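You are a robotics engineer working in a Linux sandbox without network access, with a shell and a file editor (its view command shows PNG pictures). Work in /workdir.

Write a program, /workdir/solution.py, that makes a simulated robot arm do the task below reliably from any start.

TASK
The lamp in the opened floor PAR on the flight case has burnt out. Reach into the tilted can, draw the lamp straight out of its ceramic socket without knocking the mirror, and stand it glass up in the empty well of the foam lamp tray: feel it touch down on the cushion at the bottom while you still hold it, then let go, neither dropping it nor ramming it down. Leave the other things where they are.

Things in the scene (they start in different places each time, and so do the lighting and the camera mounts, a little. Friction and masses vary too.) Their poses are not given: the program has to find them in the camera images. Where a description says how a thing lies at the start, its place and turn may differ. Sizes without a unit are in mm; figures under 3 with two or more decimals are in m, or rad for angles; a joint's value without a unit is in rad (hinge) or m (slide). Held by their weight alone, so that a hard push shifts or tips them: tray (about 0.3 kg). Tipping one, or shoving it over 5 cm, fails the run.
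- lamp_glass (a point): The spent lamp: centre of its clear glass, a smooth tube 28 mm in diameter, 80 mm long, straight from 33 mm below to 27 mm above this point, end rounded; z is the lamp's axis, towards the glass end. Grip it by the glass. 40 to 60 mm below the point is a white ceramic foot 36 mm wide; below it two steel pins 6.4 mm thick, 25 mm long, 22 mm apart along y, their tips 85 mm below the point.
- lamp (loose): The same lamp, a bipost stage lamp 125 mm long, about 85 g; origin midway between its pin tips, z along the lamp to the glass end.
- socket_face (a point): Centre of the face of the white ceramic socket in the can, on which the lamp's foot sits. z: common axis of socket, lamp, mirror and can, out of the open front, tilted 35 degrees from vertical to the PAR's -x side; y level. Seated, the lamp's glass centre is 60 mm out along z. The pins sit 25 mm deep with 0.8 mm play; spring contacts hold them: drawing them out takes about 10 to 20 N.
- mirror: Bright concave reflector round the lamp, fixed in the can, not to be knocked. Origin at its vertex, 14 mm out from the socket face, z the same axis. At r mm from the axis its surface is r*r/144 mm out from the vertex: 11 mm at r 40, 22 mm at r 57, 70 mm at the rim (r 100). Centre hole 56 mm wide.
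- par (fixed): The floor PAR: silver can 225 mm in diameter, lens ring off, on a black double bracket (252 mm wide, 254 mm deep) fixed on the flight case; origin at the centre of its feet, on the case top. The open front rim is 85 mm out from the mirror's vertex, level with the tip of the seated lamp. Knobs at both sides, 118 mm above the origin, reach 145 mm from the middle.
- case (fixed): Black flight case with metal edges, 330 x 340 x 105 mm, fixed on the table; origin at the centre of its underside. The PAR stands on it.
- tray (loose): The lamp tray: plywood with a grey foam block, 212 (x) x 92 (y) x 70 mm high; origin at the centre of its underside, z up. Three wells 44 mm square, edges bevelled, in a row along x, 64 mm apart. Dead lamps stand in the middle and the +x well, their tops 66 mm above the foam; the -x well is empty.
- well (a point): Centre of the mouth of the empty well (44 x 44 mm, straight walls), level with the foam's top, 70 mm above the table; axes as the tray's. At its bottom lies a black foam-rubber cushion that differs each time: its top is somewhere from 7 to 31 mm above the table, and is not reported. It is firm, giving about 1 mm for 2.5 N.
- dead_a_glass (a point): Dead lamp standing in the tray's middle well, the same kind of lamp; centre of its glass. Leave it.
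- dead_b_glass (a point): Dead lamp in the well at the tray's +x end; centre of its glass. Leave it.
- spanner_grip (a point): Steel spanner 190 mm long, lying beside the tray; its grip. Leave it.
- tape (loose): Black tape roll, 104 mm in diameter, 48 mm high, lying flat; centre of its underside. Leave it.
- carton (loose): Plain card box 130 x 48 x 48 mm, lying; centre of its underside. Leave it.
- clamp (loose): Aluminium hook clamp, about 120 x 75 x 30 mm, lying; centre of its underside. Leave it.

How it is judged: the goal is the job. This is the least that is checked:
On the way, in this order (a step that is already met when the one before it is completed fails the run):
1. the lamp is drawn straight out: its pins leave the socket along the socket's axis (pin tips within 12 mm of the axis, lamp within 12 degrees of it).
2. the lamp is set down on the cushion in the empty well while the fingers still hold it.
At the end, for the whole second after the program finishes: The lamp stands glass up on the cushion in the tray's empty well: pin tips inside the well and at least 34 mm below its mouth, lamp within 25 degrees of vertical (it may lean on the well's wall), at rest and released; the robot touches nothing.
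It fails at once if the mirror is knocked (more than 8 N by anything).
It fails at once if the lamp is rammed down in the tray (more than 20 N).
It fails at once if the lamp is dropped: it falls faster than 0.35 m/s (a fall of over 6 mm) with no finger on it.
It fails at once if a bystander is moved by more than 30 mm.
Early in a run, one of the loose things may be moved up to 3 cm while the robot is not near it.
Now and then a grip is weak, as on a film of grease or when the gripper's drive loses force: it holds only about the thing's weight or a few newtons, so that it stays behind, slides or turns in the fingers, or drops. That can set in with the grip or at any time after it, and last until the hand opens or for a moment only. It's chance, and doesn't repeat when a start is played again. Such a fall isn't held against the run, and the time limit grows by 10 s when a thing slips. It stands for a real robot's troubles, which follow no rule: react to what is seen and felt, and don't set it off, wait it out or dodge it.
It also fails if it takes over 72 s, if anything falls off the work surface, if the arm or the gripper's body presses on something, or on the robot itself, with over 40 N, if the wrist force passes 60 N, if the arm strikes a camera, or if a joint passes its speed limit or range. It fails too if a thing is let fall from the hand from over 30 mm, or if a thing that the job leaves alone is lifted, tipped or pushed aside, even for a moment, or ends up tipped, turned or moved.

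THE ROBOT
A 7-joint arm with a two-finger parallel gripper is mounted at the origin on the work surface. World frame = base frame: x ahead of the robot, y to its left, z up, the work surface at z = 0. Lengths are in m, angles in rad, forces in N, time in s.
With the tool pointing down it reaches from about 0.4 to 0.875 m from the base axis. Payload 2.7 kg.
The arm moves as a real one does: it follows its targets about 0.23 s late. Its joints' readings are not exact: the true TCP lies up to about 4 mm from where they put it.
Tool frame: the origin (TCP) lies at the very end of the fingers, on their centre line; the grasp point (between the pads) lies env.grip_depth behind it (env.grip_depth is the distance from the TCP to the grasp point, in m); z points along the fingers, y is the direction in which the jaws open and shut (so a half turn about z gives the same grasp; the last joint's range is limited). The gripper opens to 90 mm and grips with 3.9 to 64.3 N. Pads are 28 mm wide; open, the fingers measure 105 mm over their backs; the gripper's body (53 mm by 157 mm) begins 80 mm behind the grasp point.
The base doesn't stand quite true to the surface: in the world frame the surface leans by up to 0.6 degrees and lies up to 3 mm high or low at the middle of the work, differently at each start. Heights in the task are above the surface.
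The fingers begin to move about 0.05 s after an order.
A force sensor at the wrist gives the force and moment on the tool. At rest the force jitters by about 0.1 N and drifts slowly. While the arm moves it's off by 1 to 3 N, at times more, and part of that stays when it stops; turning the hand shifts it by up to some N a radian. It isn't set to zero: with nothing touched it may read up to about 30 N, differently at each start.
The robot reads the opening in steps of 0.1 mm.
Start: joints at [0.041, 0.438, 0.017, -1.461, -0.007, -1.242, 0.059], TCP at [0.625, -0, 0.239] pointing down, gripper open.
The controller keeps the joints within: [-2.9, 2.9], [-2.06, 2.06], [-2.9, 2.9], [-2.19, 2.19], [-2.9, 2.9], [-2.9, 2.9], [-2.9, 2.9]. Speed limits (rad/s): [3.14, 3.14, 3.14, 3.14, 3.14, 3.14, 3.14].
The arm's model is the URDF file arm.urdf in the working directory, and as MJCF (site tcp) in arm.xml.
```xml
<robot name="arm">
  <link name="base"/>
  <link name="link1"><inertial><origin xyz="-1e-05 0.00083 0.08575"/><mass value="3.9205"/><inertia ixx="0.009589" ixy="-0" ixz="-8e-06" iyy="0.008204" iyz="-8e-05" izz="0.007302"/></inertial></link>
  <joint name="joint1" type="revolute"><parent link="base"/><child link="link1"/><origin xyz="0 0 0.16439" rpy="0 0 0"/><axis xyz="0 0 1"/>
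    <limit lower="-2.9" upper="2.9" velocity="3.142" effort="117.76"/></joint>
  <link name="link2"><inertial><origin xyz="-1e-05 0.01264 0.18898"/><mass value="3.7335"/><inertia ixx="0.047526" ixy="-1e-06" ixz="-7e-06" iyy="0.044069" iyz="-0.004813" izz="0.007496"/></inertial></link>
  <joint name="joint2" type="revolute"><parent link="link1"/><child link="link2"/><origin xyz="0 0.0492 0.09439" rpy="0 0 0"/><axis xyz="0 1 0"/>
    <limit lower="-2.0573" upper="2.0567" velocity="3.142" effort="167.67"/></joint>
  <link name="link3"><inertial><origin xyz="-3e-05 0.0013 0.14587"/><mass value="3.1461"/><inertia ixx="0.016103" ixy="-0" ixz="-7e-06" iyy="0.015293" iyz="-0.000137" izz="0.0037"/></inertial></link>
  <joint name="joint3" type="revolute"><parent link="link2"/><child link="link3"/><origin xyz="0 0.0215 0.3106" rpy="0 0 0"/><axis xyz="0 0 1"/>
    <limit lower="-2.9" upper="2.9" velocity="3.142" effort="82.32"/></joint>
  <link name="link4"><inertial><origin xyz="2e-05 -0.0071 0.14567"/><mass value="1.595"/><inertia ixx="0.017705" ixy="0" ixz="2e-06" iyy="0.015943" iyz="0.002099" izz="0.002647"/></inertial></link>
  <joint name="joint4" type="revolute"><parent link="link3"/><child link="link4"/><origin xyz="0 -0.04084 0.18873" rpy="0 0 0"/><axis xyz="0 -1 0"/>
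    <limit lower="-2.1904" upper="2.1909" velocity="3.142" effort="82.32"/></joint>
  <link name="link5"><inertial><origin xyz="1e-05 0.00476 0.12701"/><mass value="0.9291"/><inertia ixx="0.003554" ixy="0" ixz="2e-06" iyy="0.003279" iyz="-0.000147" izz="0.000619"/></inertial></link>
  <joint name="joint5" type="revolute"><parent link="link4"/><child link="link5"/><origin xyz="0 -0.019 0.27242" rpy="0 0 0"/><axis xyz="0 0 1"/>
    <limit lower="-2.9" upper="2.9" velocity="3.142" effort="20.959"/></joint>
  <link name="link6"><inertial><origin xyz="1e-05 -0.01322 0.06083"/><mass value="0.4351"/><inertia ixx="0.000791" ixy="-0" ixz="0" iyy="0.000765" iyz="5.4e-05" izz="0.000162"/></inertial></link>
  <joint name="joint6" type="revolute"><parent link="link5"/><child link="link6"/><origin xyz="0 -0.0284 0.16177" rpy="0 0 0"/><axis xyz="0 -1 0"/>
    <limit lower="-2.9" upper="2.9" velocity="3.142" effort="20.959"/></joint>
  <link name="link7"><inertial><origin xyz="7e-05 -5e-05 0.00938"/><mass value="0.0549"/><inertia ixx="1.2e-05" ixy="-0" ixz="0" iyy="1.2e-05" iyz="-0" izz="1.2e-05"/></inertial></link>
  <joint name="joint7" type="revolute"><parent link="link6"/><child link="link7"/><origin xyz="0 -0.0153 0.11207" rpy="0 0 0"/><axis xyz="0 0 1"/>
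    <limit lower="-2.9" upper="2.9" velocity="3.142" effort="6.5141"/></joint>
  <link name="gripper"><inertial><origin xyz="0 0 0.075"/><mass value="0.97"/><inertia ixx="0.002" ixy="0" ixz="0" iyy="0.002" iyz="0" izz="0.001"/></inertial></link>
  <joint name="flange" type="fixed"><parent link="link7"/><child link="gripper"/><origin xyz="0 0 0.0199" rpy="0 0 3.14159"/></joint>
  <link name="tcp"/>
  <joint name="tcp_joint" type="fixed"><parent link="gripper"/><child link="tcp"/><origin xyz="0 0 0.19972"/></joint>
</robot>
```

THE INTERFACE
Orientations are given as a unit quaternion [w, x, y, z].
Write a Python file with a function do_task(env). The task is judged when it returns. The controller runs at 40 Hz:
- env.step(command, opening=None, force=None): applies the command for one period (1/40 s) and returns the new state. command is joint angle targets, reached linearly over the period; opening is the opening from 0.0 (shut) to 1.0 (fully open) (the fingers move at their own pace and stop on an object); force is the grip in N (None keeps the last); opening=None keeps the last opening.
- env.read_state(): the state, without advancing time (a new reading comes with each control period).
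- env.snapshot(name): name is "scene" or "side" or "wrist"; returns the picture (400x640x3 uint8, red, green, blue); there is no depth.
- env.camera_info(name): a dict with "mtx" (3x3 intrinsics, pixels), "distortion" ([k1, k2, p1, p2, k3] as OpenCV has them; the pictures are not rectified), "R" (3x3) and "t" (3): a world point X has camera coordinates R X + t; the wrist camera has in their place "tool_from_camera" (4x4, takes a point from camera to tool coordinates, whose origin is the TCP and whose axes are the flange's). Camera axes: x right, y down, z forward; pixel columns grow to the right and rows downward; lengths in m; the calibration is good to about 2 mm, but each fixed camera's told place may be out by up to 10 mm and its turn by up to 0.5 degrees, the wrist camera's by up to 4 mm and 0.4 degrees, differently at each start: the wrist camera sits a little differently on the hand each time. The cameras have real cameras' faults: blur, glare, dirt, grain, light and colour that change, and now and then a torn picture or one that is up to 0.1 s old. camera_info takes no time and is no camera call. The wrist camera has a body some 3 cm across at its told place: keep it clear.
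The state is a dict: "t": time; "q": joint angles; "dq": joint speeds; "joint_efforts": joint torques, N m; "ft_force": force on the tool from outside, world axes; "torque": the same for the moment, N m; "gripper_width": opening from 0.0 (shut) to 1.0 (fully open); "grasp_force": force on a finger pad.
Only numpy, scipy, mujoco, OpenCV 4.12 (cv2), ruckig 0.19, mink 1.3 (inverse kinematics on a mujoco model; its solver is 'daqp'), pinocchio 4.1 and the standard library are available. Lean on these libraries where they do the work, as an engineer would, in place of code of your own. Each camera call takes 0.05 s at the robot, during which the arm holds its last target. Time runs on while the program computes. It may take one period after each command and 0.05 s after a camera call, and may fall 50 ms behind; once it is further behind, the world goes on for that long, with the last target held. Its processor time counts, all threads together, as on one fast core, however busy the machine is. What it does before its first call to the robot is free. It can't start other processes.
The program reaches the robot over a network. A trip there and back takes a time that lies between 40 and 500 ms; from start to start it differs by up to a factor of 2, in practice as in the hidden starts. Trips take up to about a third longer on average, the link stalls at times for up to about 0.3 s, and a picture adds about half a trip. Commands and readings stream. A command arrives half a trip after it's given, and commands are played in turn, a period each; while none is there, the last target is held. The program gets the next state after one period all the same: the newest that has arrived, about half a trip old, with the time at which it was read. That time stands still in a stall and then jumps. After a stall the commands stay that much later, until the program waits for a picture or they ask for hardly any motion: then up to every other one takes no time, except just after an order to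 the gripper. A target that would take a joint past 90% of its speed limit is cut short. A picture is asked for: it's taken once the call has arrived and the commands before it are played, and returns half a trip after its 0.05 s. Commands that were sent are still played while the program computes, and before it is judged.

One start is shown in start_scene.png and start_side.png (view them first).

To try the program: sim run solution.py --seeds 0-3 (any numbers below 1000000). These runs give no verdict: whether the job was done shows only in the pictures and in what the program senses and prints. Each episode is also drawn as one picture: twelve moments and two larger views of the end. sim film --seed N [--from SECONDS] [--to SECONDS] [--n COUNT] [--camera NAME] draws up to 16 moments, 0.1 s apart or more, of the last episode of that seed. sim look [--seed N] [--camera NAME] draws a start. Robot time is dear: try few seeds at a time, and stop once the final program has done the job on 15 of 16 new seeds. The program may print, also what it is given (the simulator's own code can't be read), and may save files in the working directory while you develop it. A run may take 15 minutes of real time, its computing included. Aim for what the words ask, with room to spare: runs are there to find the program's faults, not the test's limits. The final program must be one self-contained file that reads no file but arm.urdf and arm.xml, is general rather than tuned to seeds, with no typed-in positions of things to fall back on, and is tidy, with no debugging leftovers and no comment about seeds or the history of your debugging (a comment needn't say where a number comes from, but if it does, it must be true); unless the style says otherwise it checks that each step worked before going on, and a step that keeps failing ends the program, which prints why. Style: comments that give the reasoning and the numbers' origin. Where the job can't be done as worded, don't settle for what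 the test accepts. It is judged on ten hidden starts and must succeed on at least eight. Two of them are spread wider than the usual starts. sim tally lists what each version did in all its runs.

View /workdir/start_scene.png

View /workdir/start_side.png

```bash
cd /workdir; ls -la; cat arm.xml; sim --help; sim run --help; sim look --help; sim film --help; nproc; python3 -V
```

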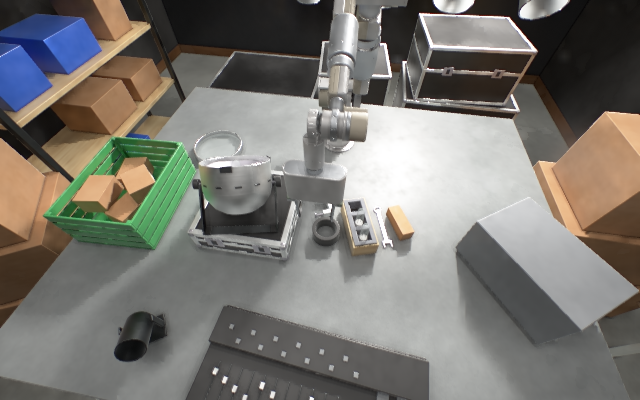

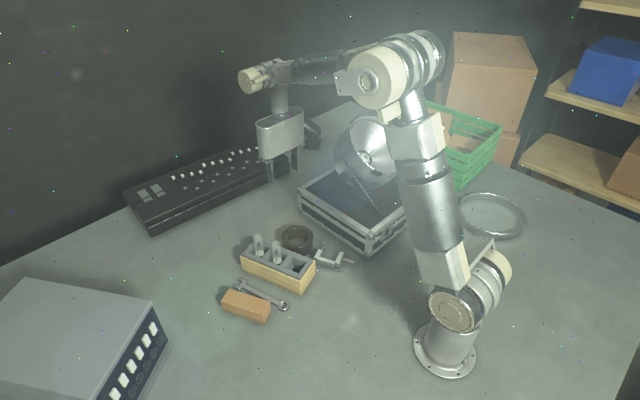

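```text
total 608
drwxr-xr-x  3 agent agent   4096 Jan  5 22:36 .
drwxr-xr-x 23 root  root    4096 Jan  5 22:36 ..
-rw-r--r--  1 agent agent   3460 Jan  1  1970 arm.urdf
-rw-r--r--  1 agent agent   2395 Jan  1  1970 arm.xml
drwxr-xr-x  2 agent agent   4096 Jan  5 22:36 pics
-rw-r--r--  1 agent agent 290410 Jan  1  1970 start_scene.png
-rw-r--r--  1 agent agent 310536 Jan  1  1970 start_side.png
<mujoco model="arm">
  <compiler angle="radian" eulerseq="XYZ"/>
  <worldbody>
    <body name="link1" pos="0 0 0.16439" euler="0 0 0">
      <joint name="joint1" axis="0 0 1" range="-2.9 2.9" armature="2.75"/>
      <inertial pos="-1e-05 0.00083 0.08575" mass="3.9205" fullinertia="0.009589 0.008204 0.007302 -0 -8e-06 -8e-05"/>
      <body name="link2" pos="0 0.0492 0.09439" euler="0 0 0">
        <joint name="joint2" axis="0 1 0" range="-2.0573 2.0567" armature="4.54"/>
        <inertial pos="-1e-05 0.01264 0.18898" mass="3.7335" fullinertia="0.047526 0.044069 0.007496 -1e-06 -7e-06 -0.004813"/>
        <body name="link3" pos="0 0.0215 0.3106" euler="0 0 0">
          <joint name="joint3" axis="0 0 1" range="-2.9 2.9" armature="1.65"/>
          <inertial pos="-3e-05 0.0013 0.14587" mass="3.1461" fullinertia="0.016103 0.015293 0.0037 -0 -7e-06 -0.000137"/>
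          <body name="link4" pos="0 -0.04084 0.18873" euler="0 0 0">
            <joint name="joint4" axis="0 -1 0" range="-2.1904 2.1909" armature="1.59"/>
            <inertial pos="2e-05 -0.0071 0.14567" mass="1.595" fullinertia="0.017705 0.015943 0.002647 0 2e-06 0.002099"/>
            <body name="link5" pos="0 -0.019 0.27242" euler="0 0 0">
              <joint name="joint5" axis="0 0 1" range="-2.9 2.9" armature="0.126"/>
              <inertial pos="1e-05 0.00476 0.12701" mass="0.9291" fullinertia="0.003554 0.003279 0.000619 0 2e-06 -0.000147"/>
              <body name="link6" pos="0 -0.0284 0.16177" euler="0 0 0">
                <joint name="joint6" axis="0 -1 0" range="-2.9 2.9" armature="0.124"/>
                <inertial pos="1e-05 -0.01322 0.06083" mass="0.4351" fullinertia="0.000791 0.000765 0.000162 -0 0 5.4e-05"/>
                <body name="link7" pos="0 -0.0153 0.11207" euler="0 0 0">
                  <joint name="joint7" axis="0 0 1" range="-2.9 2.9" armature="0.0128"/>
                  <inertial pos="7e-05 -5e-05 0.00938" mass="0.0549" fullinertia="1.2e-05 1.2e-05 1.2e-05 -0 0 -0"/>
                  <body name="gripper" pos="0 0 0.0199" euler="0 0 3.14159">
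                    <inertial pos="0 0 0.075" mass="0.97" diaginertia="0.002 0.002 0.001"/>
                    <site name="tcp" pos="0 0 0.19972"/>
                  </body>
                </body>
              </body>
            </body>
          </body>
        </body>
      </body>
    </body>
  </worldbody>
</mujoco>usage: sim [-h] {run,look,film,tally} ...

positional arguments:
  {run,look,film,tally}

options:
  -h, --help            show this help message and exit
usage: sim run [-h] [--seeds SEEDS] [--film] program

positional arguments:
  program

options:
  -h, --help     show this help message and exit
  --seeds SEEDS
  --film
usage: sim look [-h] [--seed SEED] [--camera CAMERA]

options:
  -h, --help       show this help message and exit
  --seed SEED
  --camera CAMERA
usage: sim film [-h] [--seed SEED] [--from START] [--to STOP] [--n N]
                [--camera CAMERA]

options:
  -h, --help       show this help message and exit
  --seed SEED
  --from START
  --to STOP
  --n N
  --camera CAMERA
4
Python 3.13.15
```

```bash
cd /workdir; for s in 1 2 3; do sim look --seed $s; done; sim look --seed 1 --camera wrist; ls pics; cat > probe.py <<'E'
import numpy as np, cv2
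def do_task(env):
    np.set_printoptions(precision=4,suppress=True)
    print(env.grip_depth, env.read_state(), [a for a in dir(env) if not a.startswith('_')])
    for c in ['scene','side','wrist']:
        print(c, env.camera_info(c))
        im=env.snapshot(c); print(env.read_state()['t'])
        cv2.imwrite(f'p_{c}.png',im[...,::-1])
E
sim run probe.py --seeds 0
```

```text
picture: /workdir/pics/look_1.png
picture: /workdir/pics/look_2.png
picture: /workdir/pics/look_3.png
picture: /workdir/pics/look_4.png
look_1.png
look_2.png
look_3.png
look_4.png
seed 0: ran (2.07 s)
  peaks (forces smoothed over 0.04 s; joint_speed as a share of its limit): {'wrist_N': 0.01, 'joint_speed': 0.0}
  printed:
    0.0115 {'t': 0.0, 'q': array([ 0.0411,  0.4392,  0.0166, -1.4622, -0.0073, -1.2419,  0.0585]), 'dq': array([-0.003 , -0.0013, -0.0025, -0.0005,  0.0017,  0.0046,  0.0004]), 'joint_efforts': array([ -0.2236, -36.6883,  -1.1032,  11.387 ,  -0.548 ,  -0.0044,
             0.0591]), 'ft_force': array([  7.627 ,  14.8267, -24.8454]), 'torque': array([ 0.2666, -0.1975, -0.0385]), 'grasp_force': 0.0, 'gripper_width': 0.9993303571428571} ['MotionError', 'camera_info', 'grip_depth', 'read_state', 'snapshot', 'step']
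    scene {'mtx': array([[276.8148,   0.    , 319.5   ],
           [  0.    , 276.8148, 199.5   ],
           [  0.    ,   0.    ,   1.    ]]), 'distortion': array([ 0.001 , -0.0002,  0.    ,  0.    ,  0.    ]), 'R': array([[-0.1911,  0.9815,  0.0147],
           [ 0.7967,  0.1638, -0.5817],
           [-0.5733, -0.0994, -0.8133]]), 't': array([ 0.1112, -0.2933,  1.3901])}
    0.1833
    side {'mtx': array([[393.66,   0.  , 311.07],
           [  0.  , 392.64, 201.75],
           [  0.  ,   0.  ,   1.  ]]), 'distortion': array([-0.0514,  0.0538, -0.0002,  0.0007, -0.0175]), 'R': array([[-0.698 , -0.716 ,  0.0101],
           [-0.4754,  0.4529, -0.7543],
           [ 0.5355, -0.5313, -0.6565]]), 't': array([0.3266, 0.372 , 1.0298])}
    0.4417
    wrist {'mtx': array([[430.98,   0.  , 319.06],
           [  0.  , 430.98, 211.75],
           [  0.  ,   0.  ,   1.  ]]), 'distortion': array([0.1644, 0.    , 0.    , 0.    , 0.    ]), 'tool_from_camera': array([[ 0.0002, -0.9726, -0.2327,  0.0693],
           [ 1.    , -0.    ,  0.0008,  0.0051],
           [-0.0008, -0.2327,  0.9726, -0.1787],
           [ 0.    ,  0.    ,  0.    ,  1.    ]])}
    0.7
1 run
```

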